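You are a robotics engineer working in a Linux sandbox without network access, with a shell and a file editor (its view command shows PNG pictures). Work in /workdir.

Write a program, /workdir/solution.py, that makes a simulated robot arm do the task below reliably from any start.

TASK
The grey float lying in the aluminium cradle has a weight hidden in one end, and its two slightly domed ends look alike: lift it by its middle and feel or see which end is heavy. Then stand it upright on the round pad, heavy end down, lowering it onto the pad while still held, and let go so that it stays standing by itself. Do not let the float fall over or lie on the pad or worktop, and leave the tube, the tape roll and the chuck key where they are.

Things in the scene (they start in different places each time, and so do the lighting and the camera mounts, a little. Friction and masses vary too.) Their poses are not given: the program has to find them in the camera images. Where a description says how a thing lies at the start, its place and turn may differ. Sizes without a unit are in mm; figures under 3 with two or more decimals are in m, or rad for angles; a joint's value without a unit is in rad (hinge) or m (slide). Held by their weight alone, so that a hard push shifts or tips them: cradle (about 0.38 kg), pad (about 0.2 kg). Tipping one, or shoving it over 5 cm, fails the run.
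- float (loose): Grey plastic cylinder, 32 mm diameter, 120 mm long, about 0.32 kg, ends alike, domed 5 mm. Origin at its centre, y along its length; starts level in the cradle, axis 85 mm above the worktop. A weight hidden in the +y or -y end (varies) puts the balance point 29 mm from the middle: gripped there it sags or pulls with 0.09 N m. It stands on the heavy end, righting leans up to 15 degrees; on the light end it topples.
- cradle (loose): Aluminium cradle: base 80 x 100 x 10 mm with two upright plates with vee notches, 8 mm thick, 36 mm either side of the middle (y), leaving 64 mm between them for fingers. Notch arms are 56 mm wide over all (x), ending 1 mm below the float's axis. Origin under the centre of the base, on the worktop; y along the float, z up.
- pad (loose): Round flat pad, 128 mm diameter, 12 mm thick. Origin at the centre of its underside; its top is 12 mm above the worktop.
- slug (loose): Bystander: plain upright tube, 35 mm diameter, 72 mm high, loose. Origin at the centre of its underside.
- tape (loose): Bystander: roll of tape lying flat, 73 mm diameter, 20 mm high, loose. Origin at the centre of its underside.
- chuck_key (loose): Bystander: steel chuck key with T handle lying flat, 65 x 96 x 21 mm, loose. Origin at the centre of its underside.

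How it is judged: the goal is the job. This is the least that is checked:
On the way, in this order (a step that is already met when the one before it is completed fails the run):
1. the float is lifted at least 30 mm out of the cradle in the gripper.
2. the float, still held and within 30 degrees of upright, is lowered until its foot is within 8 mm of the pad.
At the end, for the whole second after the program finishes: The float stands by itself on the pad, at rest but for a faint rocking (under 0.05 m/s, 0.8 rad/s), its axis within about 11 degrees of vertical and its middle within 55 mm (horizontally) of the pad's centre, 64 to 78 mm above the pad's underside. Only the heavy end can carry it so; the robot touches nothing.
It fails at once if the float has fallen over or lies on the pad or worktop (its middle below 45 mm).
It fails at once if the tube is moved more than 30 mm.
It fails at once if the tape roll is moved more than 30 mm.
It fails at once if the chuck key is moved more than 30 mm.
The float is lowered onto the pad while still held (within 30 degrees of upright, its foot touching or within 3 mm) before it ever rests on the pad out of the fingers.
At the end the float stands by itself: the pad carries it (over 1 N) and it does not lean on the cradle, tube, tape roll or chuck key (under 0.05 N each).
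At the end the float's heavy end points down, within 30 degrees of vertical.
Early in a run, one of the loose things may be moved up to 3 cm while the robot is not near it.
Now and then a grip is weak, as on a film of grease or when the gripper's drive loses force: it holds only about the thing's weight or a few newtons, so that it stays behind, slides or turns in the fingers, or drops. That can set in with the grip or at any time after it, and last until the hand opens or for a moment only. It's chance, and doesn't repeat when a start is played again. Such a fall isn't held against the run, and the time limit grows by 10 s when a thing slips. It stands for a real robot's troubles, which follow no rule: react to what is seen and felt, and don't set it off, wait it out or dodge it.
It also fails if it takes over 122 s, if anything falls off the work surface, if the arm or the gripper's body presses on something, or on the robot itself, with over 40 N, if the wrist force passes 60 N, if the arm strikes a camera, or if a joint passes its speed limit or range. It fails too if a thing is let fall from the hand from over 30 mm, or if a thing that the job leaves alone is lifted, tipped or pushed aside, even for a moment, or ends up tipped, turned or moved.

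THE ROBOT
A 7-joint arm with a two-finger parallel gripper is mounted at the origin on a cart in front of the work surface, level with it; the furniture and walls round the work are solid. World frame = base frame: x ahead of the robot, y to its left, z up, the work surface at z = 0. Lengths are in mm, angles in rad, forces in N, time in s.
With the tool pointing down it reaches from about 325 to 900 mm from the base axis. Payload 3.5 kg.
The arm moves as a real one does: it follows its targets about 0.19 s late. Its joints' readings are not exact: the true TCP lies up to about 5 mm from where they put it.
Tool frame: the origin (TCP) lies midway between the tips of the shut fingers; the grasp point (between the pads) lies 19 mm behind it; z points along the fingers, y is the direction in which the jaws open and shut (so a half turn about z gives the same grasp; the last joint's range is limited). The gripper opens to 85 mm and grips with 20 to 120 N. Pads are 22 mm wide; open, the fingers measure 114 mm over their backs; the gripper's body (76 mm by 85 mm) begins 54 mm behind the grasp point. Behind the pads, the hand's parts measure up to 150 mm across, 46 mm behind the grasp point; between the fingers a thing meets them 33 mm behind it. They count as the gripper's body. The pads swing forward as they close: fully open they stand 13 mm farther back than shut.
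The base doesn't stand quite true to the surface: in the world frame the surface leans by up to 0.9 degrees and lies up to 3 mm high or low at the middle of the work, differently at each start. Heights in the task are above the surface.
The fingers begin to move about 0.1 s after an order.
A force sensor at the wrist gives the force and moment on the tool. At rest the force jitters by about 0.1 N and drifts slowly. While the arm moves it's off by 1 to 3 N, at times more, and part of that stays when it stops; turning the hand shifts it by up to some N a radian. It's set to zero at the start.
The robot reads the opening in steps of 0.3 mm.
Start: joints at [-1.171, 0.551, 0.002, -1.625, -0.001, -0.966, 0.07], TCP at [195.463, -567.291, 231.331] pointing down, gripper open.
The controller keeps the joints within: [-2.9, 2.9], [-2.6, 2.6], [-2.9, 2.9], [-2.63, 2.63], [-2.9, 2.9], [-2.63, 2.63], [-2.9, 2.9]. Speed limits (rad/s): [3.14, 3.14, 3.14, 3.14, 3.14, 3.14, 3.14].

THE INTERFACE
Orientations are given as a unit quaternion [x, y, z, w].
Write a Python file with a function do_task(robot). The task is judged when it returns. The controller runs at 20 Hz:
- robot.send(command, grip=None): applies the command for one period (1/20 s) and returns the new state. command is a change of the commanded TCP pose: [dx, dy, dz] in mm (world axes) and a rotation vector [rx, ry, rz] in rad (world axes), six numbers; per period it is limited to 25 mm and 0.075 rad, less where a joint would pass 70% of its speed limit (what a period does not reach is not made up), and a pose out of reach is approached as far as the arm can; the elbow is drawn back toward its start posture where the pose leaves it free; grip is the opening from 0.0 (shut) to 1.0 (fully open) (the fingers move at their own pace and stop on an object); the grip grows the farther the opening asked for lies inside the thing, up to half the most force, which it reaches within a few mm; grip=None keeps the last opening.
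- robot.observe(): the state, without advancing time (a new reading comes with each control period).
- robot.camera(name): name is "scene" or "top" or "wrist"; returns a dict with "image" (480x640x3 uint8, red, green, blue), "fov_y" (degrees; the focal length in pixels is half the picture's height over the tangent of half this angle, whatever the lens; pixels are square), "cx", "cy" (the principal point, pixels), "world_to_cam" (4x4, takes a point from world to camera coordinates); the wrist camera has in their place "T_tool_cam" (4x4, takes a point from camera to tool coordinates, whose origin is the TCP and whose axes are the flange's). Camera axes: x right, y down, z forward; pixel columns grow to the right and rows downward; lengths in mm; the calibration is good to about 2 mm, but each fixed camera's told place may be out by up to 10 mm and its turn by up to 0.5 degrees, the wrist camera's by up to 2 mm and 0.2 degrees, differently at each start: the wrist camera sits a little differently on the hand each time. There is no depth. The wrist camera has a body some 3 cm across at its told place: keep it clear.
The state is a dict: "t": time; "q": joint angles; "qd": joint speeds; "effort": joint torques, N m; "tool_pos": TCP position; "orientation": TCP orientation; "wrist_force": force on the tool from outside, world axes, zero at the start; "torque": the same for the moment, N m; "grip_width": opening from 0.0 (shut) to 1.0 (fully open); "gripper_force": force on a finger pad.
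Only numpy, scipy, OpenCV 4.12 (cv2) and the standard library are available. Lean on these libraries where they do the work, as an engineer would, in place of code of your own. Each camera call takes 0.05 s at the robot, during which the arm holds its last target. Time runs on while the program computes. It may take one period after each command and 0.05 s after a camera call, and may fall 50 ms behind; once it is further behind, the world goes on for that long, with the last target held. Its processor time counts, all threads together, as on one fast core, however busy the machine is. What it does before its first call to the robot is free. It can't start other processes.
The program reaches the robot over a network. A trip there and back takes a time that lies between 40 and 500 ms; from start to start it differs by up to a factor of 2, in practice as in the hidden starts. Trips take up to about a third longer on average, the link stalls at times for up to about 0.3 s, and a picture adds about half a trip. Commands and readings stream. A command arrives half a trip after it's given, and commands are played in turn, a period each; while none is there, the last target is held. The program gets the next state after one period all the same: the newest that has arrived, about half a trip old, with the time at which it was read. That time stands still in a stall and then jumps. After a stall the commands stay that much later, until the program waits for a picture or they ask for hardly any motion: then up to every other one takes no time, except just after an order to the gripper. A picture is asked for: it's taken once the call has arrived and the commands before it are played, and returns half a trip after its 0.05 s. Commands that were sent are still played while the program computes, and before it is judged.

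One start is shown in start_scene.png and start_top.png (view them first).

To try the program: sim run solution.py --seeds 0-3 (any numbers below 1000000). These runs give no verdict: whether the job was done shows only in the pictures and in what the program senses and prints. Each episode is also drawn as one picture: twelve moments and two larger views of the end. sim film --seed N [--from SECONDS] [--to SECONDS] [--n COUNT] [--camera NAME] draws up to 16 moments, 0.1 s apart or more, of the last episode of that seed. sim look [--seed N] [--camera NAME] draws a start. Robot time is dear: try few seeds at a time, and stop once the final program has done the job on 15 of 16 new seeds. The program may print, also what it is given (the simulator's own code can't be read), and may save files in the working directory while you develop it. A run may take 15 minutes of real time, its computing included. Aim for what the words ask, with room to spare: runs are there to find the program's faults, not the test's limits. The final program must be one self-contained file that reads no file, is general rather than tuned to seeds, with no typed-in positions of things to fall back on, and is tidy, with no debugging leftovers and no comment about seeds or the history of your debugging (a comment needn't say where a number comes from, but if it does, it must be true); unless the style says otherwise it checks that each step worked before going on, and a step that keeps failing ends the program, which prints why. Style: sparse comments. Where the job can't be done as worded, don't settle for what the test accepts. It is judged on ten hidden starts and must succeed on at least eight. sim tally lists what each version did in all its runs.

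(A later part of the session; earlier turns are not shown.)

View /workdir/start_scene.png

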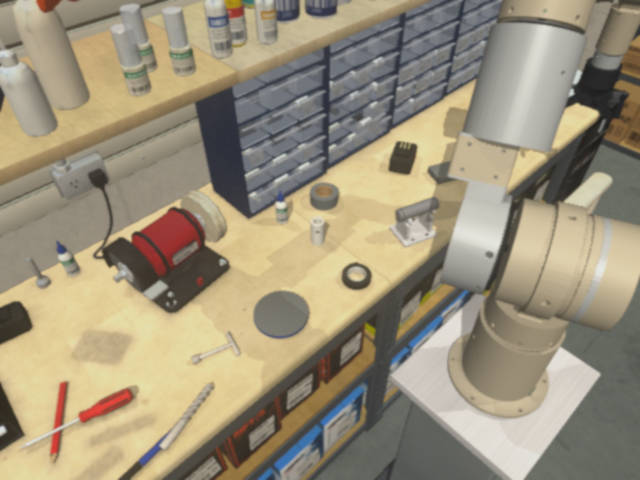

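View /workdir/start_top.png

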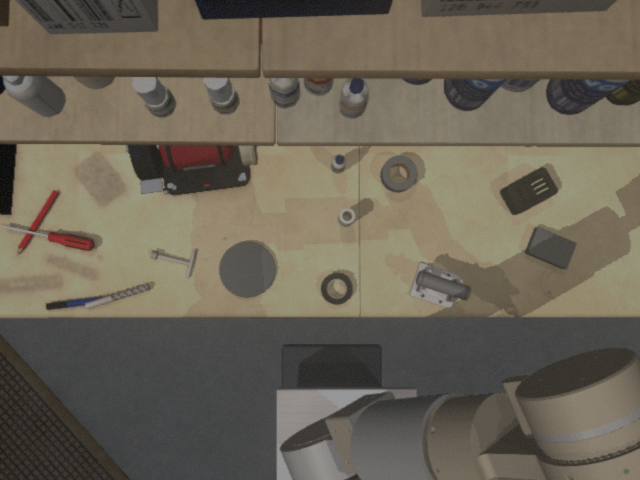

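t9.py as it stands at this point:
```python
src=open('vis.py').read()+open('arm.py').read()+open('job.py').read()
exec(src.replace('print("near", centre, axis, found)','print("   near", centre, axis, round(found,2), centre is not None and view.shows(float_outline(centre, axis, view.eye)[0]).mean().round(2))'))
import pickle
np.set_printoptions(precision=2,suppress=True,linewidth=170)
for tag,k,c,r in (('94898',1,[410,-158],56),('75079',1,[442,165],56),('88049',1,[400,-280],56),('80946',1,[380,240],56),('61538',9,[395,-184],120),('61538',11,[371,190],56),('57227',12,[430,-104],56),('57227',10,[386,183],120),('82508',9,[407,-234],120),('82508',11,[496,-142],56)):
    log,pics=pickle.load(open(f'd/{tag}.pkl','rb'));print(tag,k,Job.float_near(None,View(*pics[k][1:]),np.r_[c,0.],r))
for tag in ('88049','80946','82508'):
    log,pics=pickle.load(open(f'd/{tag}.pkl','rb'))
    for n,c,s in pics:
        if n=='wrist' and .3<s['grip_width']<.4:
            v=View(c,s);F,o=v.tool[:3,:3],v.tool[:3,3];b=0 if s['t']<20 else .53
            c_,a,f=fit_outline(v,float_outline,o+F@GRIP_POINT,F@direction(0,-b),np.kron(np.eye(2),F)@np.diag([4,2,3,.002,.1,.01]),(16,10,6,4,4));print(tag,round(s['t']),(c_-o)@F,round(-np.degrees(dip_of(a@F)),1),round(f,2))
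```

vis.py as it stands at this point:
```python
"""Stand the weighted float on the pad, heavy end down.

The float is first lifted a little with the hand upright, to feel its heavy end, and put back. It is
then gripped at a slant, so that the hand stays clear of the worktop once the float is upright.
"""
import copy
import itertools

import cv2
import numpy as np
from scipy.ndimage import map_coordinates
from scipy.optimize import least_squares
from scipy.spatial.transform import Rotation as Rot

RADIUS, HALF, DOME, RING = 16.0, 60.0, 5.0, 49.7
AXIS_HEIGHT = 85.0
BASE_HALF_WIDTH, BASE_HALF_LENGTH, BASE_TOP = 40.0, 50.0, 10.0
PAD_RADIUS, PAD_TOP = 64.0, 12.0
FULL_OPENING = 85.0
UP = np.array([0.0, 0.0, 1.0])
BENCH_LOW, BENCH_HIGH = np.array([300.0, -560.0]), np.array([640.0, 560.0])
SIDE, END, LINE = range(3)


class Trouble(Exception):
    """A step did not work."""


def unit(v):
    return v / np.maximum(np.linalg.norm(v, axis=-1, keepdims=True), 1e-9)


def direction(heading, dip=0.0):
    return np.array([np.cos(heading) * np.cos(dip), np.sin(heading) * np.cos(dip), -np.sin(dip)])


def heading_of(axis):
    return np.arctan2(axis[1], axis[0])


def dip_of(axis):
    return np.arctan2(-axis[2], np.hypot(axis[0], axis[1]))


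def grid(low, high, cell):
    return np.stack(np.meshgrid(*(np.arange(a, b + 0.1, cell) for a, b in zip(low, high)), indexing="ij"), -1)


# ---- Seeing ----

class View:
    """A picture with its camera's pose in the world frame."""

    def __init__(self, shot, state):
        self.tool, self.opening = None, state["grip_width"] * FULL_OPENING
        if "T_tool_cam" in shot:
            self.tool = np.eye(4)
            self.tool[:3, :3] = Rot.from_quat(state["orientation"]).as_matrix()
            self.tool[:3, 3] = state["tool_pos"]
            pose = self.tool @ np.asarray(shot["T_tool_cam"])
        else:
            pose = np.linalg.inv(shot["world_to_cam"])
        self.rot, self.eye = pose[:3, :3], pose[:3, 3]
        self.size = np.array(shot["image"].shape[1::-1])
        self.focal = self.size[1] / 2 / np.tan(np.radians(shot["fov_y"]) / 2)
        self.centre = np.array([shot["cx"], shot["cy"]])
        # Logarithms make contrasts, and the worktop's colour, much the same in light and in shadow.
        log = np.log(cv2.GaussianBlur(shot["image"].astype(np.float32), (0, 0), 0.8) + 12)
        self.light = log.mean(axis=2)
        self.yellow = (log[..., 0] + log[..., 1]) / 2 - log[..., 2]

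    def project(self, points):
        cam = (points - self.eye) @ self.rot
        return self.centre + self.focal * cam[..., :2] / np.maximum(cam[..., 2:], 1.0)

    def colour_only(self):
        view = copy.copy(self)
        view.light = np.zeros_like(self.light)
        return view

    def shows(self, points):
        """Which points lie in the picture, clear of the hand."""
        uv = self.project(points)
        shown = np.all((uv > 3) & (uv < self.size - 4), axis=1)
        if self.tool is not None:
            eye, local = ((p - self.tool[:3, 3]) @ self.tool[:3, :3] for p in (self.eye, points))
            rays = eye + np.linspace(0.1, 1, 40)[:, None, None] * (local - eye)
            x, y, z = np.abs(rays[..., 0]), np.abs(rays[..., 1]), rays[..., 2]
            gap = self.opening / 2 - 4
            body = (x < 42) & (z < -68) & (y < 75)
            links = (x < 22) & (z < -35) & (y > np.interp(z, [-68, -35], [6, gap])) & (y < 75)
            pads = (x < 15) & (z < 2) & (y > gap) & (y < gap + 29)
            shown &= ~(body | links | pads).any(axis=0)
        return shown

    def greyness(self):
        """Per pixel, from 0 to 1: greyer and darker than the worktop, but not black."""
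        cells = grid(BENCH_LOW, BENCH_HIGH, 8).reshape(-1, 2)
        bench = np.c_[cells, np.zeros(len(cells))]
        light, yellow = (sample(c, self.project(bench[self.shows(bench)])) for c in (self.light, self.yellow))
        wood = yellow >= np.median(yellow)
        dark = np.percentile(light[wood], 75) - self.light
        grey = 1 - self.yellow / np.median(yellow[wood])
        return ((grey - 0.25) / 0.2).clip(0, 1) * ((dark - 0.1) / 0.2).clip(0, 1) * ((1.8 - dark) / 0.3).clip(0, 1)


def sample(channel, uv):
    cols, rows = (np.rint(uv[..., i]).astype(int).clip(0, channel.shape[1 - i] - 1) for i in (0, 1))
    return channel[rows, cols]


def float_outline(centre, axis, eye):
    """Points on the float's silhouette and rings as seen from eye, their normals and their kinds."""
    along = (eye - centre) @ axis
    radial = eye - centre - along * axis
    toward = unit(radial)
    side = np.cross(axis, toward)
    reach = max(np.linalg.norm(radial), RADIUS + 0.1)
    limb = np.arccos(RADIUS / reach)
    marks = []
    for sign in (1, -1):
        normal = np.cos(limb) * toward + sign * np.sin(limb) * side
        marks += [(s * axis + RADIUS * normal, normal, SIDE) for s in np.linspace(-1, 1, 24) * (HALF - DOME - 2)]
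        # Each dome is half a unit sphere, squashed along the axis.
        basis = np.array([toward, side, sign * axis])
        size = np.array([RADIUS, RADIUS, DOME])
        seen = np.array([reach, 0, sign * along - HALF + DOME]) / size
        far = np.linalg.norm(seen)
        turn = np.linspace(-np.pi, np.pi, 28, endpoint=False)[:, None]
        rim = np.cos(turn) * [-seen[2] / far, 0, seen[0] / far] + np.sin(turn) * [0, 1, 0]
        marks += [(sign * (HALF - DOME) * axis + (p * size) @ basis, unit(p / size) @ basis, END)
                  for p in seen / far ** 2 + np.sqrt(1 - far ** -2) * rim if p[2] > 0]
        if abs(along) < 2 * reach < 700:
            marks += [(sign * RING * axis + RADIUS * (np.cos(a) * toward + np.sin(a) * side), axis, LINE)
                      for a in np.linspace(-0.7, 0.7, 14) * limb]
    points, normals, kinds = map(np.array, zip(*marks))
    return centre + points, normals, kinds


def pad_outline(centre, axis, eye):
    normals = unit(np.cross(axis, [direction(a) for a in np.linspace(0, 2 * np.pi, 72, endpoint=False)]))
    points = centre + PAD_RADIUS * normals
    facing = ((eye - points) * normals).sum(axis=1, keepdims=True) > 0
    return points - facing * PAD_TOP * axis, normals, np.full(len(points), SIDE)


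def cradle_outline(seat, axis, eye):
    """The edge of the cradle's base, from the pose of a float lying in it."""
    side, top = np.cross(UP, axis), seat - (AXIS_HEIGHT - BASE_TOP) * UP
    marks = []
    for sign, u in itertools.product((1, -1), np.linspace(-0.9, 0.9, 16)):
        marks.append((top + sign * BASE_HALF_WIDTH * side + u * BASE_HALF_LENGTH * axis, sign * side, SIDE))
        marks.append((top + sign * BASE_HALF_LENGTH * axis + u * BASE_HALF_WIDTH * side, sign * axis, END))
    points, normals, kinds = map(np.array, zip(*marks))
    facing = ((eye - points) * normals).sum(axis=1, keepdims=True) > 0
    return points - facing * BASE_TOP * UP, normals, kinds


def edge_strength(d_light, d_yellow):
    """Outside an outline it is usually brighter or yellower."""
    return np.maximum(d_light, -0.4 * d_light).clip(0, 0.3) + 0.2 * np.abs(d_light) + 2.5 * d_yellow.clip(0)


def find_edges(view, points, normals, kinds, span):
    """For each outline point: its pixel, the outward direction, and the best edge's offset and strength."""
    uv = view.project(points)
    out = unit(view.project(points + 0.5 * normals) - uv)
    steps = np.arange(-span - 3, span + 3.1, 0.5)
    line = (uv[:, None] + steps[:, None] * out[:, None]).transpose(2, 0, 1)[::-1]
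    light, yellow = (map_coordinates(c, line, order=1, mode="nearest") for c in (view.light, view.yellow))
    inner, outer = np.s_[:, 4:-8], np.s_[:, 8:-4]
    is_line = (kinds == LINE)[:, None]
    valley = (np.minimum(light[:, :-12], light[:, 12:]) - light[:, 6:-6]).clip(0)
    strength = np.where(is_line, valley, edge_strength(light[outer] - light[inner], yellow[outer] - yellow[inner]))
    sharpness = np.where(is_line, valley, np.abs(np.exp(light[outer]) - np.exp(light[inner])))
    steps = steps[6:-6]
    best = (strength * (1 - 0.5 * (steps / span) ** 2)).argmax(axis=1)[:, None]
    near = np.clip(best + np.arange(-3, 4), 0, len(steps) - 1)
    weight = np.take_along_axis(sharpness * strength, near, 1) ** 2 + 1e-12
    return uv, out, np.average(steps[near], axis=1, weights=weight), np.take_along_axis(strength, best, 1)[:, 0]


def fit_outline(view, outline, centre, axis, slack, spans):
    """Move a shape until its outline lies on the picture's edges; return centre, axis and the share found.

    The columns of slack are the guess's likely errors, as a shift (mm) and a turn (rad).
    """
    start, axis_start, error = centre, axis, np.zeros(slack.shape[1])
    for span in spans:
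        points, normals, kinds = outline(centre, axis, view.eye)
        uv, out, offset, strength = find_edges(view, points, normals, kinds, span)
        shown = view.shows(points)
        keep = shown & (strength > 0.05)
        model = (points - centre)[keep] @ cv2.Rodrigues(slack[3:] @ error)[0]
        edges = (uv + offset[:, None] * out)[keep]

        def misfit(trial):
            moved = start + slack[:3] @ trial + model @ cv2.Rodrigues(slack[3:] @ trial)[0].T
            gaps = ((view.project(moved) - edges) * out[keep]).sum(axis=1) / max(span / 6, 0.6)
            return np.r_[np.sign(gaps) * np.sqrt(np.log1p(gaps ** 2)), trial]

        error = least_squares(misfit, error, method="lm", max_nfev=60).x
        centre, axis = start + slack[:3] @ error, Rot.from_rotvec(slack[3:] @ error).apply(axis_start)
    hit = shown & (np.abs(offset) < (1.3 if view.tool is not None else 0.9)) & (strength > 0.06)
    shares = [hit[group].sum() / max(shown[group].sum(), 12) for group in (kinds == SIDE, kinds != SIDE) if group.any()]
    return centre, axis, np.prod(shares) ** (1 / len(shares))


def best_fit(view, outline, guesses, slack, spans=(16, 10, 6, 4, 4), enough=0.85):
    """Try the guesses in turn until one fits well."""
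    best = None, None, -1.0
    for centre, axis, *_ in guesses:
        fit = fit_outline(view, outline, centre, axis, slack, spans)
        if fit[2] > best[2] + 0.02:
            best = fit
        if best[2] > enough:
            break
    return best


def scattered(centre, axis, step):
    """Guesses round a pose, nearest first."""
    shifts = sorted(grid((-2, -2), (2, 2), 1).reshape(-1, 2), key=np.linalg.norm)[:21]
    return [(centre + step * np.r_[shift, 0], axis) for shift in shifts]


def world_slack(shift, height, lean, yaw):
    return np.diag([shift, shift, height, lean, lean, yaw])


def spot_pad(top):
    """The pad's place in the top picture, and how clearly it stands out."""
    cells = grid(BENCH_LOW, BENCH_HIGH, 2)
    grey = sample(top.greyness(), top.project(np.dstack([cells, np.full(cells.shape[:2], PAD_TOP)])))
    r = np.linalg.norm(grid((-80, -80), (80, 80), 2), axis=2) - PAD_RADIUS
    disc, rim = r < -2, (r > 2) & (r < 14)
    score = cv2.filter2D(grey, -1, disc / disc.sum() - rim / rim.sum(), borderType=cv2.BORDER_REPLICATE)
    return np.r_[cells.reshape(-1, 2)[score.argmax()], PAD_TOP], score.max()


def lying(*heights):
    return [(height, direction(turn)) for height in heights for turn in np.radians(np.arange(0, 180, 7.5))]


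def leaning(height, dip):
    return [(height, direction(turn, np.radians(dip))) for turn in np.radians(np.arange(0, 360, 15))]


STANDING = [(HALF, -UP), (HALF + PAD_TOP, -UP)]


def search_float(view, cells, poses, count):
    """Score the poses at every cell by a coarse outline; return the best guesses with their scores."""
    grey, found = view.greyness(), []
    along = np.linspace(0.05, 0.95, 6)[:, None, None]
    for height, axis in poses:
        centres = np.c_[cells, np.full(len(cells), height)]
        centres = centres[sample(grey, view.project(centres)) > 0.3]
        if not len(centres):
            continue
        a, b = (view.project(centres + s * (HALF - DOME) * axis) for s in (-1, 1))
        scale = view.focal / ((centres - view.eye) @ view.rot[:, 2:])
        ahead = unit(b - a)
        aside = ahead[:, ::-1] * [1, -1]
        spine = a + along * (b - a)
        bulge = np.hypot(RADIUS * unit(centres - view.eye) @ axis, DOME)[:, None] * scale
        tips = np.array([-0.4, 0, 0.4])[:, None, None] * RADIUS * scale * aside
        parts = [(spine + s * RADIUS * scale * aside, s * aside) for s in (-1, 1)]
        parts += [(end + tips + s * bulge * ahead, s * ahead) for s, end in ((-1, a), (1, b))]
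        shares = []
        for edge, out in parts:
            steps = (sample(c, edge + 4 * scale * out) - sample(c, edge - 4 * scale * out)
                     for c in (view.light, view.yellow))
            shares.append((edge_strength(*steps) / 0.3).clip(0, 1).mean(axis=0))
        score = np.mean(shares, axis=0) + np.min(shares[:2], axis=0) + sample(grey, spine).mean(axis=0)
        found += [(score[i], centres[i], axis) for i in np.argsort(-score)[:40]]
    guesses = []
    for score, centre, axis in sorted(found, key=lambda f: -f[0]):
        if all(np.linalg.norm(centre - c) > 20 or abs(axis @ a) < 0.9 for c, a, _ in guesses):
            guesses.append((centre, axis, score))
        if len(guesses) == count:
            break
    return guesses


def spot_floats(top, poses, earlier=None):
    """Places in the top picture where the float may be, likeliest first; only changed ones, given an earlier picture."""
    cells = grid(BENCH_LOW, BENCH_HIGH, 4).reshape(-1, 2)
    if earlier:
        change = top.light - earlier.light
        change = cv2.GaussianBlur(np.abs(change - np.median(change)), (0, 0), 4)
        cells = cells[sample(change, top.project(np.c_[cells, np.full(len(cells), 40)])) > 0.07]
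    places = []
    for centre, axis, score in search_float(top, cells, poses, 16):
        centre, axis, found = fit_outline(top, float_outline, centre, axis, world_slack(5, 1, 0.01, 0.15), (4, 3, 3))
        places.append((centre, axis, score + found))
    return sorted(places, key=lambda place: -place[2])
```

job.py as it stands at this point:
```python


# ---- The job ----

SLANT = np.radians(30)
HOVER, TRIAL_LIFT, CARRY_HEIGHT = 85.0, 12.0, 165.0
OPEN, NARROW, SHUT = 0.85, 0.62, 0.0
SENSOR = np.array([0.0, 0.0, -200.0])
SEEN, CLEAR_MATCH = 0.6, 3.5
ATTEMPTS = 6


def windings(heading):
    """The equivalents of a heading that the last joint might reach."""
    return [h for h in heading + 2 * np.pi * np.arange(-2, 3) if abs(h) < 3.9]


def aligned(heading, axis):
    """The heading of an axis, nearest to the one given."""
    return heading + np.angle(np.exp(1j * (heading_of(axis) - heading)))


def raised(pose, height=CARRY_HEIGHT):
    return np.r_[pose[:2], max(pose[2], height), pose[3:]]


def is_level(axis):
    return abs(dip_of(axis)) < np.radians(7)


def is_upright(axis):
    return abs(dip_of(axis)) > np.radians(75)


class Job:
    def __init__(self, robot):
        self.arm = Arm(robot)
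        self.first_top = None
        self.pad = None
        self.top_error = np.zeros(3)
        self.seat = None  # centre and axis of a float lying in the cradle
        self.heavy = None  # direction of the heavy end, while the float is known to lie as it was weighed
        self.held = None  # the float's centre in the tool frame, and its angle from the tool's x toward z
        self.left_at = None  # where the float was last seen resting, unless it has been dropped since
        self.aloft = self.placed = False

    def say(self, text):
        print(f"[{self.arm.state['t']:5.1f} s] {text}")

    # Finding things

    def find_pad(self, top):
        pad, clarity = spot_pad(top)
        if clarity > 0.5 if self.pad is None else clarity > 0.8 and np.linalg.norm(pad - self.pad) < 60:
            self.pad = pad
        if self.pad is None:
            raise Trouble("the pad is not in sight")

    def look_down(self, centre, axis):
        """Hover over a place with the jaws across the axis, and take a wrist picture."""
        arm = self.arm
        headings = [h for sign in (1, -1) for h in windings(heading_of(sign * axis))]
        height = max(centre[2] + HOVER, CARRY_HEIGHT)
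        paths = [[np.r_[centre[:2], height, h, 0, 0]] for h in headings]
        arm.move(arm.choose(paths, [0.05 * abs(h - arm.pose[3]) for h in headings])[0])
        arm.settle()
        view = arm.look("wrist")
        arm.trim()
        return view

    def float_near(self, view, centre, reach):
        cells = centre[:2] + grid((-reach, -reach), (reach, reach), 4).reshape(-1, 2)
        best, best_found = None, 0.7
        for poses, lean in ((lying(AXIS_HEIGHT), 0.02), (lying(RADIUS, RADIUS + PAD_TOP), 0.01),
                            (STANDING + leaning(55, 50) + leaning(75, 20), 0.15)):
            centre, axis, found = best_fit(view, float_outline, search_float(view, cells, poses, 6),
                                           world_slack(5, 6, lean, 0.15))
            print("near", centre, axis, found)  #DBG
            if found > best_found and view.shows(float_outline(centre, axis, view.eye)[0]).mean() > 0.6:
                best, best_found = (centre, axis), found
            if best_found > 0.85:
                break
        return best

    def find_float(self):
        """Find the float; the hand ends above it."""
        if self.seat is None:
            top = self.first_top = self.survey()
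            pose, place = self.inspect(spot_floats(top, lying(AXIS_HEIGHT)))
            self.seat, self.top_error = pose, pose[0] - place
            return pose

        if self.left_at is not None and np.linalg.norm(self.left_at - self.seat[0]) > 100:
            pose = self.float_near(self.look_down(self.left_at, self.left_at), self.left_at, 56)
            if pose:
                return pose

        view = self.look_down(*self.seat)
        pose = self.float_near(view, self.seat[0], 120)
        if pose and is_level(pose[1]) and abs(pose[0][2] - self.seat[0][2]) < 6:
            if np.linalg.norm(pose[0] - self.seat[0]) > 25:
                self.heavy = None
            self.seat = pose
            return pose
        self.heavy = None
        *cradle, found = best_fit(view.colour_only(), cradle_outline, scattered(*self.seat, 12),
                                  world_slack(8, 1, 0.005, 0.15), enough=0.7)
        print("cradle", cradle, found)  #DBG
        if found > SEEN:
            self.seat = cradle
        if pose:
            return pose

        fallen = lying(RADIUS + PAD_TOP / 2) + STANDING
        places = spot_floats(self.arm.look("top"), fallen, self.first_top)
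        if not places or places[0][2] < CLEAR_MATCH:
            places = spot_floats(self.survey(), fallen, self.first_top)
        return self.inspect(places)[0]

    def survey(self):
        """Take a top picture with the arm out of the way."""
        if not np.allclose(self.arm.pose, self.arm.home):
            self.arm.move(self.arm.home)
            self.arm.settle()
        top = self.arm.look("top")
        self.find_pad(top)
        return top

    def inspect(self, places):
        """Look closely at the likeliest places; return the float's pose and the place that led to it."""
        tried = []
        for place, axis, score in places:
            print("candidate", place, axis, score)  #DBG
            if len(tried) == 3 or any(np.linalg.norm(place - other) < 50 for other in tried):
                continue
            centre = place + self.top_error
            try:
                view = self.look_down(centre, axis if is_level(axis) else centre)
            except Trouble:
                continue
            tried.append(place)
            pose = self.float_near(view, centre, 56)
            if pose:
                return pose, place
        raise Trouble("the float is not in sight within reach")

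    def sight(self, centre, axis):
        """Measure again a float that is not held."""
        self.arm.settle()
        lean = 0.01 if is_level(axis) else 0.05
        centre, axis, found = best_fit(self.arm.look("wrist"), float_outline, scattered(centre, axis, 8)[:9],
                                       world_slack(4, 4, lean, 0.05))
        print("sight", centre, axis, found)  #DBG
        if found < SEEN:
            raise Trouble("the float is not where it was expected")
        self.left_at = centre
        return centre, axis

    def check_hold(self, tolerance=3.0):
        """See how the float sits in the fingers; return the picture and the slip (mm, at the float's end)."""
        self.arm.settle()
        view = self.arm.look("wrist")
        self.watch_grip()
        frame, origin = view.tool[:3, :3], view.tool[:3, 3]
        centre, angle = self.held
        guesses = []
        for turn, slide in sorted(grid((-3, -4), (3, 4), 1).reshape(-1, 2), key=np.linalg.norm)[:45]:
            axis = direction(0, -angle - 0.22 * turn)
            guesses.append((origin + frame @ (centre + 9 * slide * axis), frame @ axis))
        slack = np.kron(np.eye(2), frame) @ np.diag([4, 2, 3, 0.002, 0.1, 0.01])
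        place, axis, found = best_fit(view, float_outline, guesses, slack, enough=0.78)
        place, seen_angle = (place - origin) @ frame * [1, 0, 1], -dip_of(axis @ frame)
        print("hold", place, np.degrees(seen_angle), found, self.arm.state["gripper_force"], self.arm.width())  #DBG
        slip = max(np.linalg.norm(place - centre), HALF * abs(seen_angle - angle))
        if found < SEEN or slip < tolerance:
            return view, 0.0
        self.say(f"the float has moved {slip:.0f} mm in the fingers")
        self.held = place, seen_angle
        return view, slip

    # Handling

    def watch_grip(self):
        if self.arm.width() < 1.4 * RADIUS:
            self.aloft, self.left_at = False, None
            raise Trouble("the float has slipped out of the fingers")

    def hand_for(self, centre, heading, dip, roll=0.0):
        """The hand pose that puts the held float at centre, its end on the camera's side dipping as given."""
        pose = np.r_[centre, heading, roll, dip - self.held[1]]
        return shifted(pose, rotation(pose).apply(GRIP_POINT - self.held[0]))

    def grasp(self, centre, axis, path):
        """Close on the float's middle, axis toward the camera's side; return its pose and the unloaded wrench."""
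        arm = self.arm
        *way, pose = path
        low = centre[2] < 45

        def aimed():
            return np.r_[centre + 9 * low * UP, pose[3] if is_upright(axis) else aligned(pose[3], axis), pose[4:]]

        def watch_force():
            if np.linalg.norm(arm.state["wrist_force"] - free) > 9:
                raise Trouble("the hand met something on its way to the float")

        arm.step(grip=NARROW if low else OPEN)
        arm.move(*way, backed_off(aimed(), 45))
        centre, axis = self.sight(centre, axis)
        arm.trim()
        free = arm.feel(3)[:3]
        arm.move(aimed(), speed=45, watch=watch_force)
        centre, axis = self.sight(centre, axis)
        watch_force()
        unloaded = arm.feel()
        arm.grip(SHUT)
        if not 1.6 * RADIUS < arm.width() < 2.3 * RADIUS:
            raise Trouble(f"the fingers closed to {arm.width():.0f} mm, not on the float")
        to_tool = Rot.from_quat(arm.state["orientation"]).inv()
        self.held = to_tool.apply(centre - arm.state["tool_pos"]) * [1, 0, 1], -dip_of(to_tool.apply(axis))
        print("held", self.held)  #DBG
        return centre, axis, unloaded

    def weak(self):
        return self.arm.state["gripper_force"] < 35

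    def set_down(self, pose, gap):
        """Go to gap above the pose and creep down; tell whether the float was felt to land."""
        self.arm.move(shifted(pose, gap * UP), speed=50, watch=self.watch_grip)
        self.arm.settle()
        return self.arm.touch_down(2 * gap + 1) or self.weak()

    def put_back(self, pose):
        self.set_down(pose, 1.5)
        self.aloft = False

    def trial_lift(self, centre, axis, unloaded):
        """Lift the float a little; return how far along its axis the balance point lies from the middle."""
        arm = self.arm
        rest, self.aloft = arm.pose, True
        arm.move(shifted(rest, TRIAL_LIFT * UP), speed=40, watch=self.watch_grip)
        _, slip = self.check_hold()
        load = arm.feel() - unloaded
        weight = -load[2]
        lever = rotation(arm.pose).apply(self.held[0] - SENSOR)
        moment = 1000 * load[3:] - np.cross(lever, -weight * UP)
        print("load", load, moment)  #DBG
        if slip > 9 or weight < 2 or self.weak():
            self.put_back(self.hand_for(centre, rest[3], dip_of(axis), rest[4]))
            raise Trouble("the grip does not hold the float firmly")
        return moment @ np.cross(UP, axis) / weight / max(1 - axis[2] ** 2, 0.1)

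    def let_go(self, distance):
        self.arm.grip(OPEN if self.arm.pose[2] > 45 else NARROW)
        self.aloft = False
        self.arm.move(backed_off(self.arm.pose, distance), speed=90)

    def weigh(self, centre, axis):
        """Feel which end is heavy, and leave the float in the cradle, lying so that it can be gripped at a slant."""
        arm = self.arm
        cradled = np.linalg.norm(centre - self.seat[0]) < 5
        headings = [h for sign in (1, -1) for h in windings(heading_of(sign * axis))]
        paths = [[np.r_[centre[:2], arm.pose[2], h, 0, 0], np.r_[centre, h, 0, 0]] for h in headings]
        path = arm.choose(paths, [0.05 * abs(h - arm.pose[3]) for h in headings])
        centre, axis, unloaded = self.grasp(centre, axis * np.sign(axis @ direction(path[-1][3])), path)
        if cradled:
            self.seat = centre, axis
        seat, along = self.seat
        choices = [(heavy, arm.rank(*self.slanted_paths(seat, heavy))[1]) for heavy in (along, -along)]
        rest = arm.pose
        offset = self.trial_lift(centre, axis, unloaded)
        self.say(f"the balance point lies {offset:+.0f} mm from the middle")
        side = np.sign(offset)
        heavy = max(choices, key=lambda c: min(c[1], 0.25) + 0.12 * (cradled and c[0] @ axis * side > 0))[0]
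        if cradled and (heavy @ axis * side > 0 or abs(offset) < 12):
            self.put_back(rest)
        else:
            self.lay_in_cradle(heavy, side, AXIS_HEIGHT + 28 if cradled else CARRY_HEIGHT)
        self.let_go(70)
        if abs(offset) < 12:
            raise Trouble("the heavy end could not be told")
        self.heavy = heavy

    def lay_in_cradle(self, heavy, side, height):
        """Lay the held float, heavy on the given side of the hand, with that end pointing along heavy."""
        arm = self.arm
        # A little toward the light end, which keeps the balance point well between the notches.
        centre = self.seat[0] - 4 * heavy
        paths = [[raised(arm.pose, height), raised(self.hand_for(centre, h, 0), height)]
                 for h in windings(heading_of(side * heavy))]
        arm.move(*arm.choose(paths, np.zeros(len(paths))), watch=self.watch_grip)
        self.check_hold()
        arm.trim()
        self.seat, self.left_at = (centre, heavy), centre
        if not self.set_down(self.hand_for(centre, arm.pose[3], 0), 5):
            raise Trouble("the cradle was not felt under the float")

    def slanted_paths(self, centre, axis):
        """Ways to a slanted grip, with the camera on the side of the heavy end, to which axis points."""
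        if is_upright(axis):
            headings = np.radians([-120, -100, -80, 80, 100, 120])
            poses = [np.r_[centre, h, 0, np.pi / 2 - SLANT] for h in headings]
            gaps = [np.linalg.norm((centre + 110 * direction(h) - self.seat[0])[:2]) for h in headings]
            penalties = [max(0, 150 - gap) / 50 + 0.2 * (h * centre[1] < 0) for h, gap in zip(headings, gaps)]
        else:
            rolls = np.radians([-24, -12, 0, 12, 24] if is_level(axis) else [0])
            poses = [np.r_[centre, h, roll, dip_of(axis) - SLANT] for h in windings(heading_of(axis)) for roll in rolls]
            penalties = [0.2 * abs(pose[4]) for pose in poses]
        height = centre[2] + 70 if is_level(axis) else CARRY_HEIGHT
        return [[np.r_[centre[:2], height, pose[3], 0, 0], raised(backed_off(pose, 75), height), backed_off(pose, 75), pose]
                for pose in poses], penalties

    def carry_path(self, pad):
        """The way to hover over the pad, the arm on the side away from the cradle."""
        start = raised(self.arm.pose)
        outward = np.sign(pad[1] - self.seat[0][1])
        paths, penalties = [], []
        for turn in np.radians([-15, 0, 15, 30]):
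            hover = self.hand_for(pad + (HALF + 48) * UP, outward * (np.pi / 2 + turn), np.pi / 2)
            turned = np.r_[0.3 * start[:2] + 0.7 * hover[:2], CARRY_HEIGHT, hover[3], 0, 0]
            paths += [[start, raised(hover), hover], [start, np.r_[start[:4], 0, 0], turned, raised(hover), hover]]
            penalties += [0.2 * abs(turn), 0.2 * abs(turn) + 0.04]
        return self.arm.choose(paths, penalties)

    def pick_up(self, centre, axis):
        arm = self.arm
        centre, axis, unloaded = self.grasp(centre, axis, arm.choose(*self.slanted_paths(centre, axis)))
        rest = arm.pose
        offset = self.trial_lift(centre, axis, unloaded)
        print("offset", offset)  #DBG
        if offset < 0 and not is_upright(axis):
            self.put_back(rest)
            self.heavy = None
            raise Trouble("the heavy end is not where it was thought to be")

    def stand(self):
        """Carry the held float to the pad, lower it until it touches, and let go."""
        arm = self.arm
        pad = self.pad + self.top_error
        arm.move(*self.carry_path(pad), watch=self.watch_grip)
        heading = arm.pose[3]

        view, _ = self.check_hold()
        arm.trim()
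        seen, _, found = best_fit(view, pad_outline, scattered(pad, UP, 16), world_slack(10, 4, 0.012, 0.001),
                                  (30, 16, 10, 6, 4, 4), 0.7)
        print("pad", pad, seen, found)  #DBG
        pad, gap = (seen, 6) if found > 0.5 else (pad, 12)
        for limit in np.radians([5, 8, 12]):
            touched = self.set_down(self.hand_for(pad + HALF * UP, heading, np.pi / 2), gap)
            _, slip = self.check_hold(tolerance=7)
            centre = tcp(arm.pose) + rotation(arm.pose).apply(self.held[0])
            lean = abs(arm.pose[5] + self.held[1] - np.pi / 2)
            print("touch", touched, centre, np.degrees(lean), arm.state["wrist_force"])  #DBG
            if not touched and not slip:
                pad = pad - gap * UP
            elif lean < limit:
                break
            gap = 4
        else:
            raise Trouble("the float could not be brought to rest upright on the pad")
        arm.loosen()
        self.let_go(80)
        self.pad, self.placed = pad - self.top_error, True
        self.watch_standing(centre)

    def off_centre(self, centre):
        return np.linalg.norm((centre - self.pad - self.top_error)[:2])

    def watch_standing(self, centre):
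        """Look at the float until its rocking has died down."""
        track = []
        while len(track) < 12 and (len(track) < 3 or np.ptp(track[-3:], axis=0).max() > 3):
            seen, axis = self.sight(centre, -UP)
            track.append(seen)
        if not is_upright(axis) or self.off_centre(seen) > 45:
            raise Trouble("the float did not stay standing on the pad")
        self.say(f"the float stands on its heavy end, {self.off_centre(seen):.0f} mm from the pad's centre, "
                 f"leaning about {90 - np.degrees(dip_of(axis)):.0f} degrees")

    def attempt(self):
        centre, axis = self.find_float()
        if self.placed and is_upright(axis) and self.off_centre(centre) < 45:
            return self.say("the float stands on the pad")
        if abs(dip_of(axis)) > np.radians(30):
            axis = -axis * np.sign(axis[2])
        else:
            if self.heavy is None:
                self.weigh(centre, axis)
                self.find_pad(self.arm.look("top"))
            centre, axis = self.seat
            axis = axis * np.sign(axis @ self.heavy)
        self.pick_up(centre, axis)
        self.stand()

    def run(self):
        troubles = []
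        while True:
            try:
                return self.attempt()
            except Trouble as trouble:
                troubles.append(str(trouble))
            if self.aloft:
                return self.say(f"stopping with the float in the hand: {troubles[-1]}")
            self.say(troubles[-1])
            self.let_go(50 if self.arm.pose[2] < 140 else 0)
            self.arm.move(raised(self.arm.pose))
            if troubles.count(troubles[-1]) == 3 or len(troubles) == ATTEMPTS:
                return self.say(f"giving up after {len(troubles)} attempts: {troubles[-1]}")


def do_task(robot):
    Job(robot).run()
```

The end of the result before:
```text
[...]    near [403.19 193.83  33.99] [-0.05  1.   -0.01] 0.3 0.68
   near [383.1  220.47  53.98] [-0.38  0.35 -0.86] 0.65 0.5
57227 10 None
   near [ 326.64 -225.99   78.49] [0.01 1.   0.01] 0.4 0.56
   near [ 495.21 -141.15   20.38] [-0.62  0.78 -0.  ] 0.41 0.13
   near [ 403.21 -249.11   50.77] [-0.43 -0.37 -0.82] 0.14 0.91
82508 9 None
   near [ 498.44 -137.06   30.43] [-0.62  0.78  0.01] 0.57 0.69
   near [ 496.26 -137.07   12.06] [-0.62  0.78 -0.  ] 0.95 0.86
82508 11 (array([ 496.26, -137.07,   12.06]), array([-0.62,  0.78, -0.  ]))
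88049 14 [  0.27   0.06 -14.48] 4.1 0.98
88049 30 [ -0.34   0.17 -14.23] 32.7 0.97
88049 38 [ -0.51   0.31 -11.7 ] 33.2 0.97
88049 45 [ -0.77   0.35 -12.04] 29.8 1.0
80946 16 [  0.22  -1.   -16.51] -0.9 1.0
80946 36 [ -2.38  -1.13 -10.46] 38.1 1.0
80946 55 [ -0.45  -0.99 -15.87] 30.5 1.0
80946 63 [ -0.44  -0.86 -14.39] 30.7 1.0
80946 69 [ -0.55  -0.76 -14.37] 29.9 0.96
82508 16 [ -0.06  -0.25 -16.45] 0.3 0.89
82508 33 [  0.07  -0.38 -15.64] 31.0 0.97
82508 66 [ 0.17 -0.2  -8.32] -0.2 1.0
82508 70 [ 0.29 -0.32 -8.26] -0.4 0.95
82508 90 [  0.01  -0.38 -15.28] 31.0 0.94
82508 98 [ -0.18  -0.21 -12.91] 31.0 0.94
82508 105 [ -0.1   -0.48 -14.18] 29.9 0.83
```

```bash
cd /workdir; sed -i 's/body = (x < 42) & (z < -68) & (y < 75)/body = (x < 42) \& (z < -105) \& (y < 75)/; s/links = (x < 22) & (z < -35)/links = (x < 20) \& (z < -35)/' vis.py; sed -i 's/mean() > 0.6:/mean() > 0.7:/' job.py; python3 t9.py
```

```text
   near [ 400.11 -165.26   85.31] [-0.21  0.98 -0.01] 0.97 1.0
94898 1 (array([ 400.11, -165.26,   85.31]), array([-0.21,  0.98, -0.01]))
   near [445.33 158.87  83.91] [0.42 0.91 0.01] 1.0 1.0
75079 1 (array([445.33, 158.87,  83.91]), array([0.42, 0.91, 0.01]))
   near [ 406.41 -282.52   76.28] [0.26 0.96 0.01] 0.97 1.0
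88049 1 (array([ 406.41, -282.52,   76.28]), array([0.26, 0.96, 0.01]))
   near [383.56 241.69  82.85] [-0.27  0.96  0.  ] 1.0 1.0
80946 1 (array([383.56, 241.69,  82.85]), array([-0.27,  0.96,  0.  ]))
   near [ 324.86 -168.45   85.54] [ 0.    1.   -0.01] 0.39 0.58
   near [ 363.01 -222.8    26.66] [0.98 0.22 0.  ] 0.33 0.6
   near [ 377.52 -206.65   59.35] [-0.48 -0.4  -0.78] 0.41 0.86
61538 9 None
   near [328.21 164.28  77.29] [0.01 1.   0.  ] 0.52 0.43
   near [395.45 229.49  29.97] [0.62 0.78 0.02] 0.95 1.0
61538 11 (array([395.45, 229.49,  29.97]), array([0.62, 0.78, 0.02]))
   near [ 407.66 -126.59   94.59] [0.83 0.56 0.  ] 0.25 0.59
   near [ 380.96 -108.43    4.85] [0.99 0.17 0.  ] 0.24 1.0
   near [ 429.6  -107.6    63.54] [-0.04  0.13 -0.99] 1.0 1.0
57227 12 (array([ 429.6 , -107.6 ,   63.54]), array([-0.04,  0.13, -0.99]))
   near [321.78 257.84  85.79] [0.01 1.   0.  ] 0.38 0.25
   near [301.67 290.2   10.44] [0.01 1.   0.  ] 0.41 0.28
   near [313.74 247.69  56.08] [-0.17  0.73 -0.66] 0.5 0.47
57227 10 None
   near [ 326.7  -226.03   78.64] [0.01 1.   0.01] 0.38 0.59
   near [ 495.53 -139.98   16.35] [-0.64  0.77  0.  ] 0.58 0.28
   near [ 506.42 -188.3    57.57] [ 0.39  0.28 -0.88] 0.41 0.37
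82508 9 None
   near [ 507.55 -152.06   50.56] [-0.6   0.8  -0.03] 0.26 1.0
   near [ 496.26 -137.07   12.  ] [-0.62  0.78 -0.  ] 0.96 1.0
82508 11 (array([ 496.26, -137.07,   12.  ]), array([-0.62,  0.78, -0.  ]))
88049 14 [  0.26   0.05 -14.36] 4.1 0.95
88049 30 [ -0.34   0.17 -14.24] 32.7 0.97
88049 38 [ -0.51   0.31 -11.7 ] 33.2 0.97
88049 45 [ -0.77   0.35 -12.04] 29.8 1.0
80946 16 [  0.23  -0.97 -16.62] -0.8 1.0
80946 36 [ -2.39  -1.13 -10.46] 38.1 1.0
80946 55 [ -0.45  -0.99 -15.87] 30.5 1.0
80946 63 [ -0.44  -0.86 -14.39] 30.7 1.0
80946 69 [ -0.55  -0.76 -14.37] 29.9 0.96
82508 16 [ -0.04  -0.3  -16.67] 0.4 0.92
82508 33 [  0.07  -0.38 -15.64] 31.0 0.97
82508 66 [ 0.17 -0.2  -8.33] -0.2 0.97
82508 70 [ 0.29 -0.33 -8.24] -0.4 0.92
82508 90 [  0.01  -0.38 -15.29] 31.0 0.94
82508 98 [ -0.18  -0.21 -12.91] 31.0 0.94
82508 105 [ -0.1   -0.48 -14.18] 29.9 0.83
```

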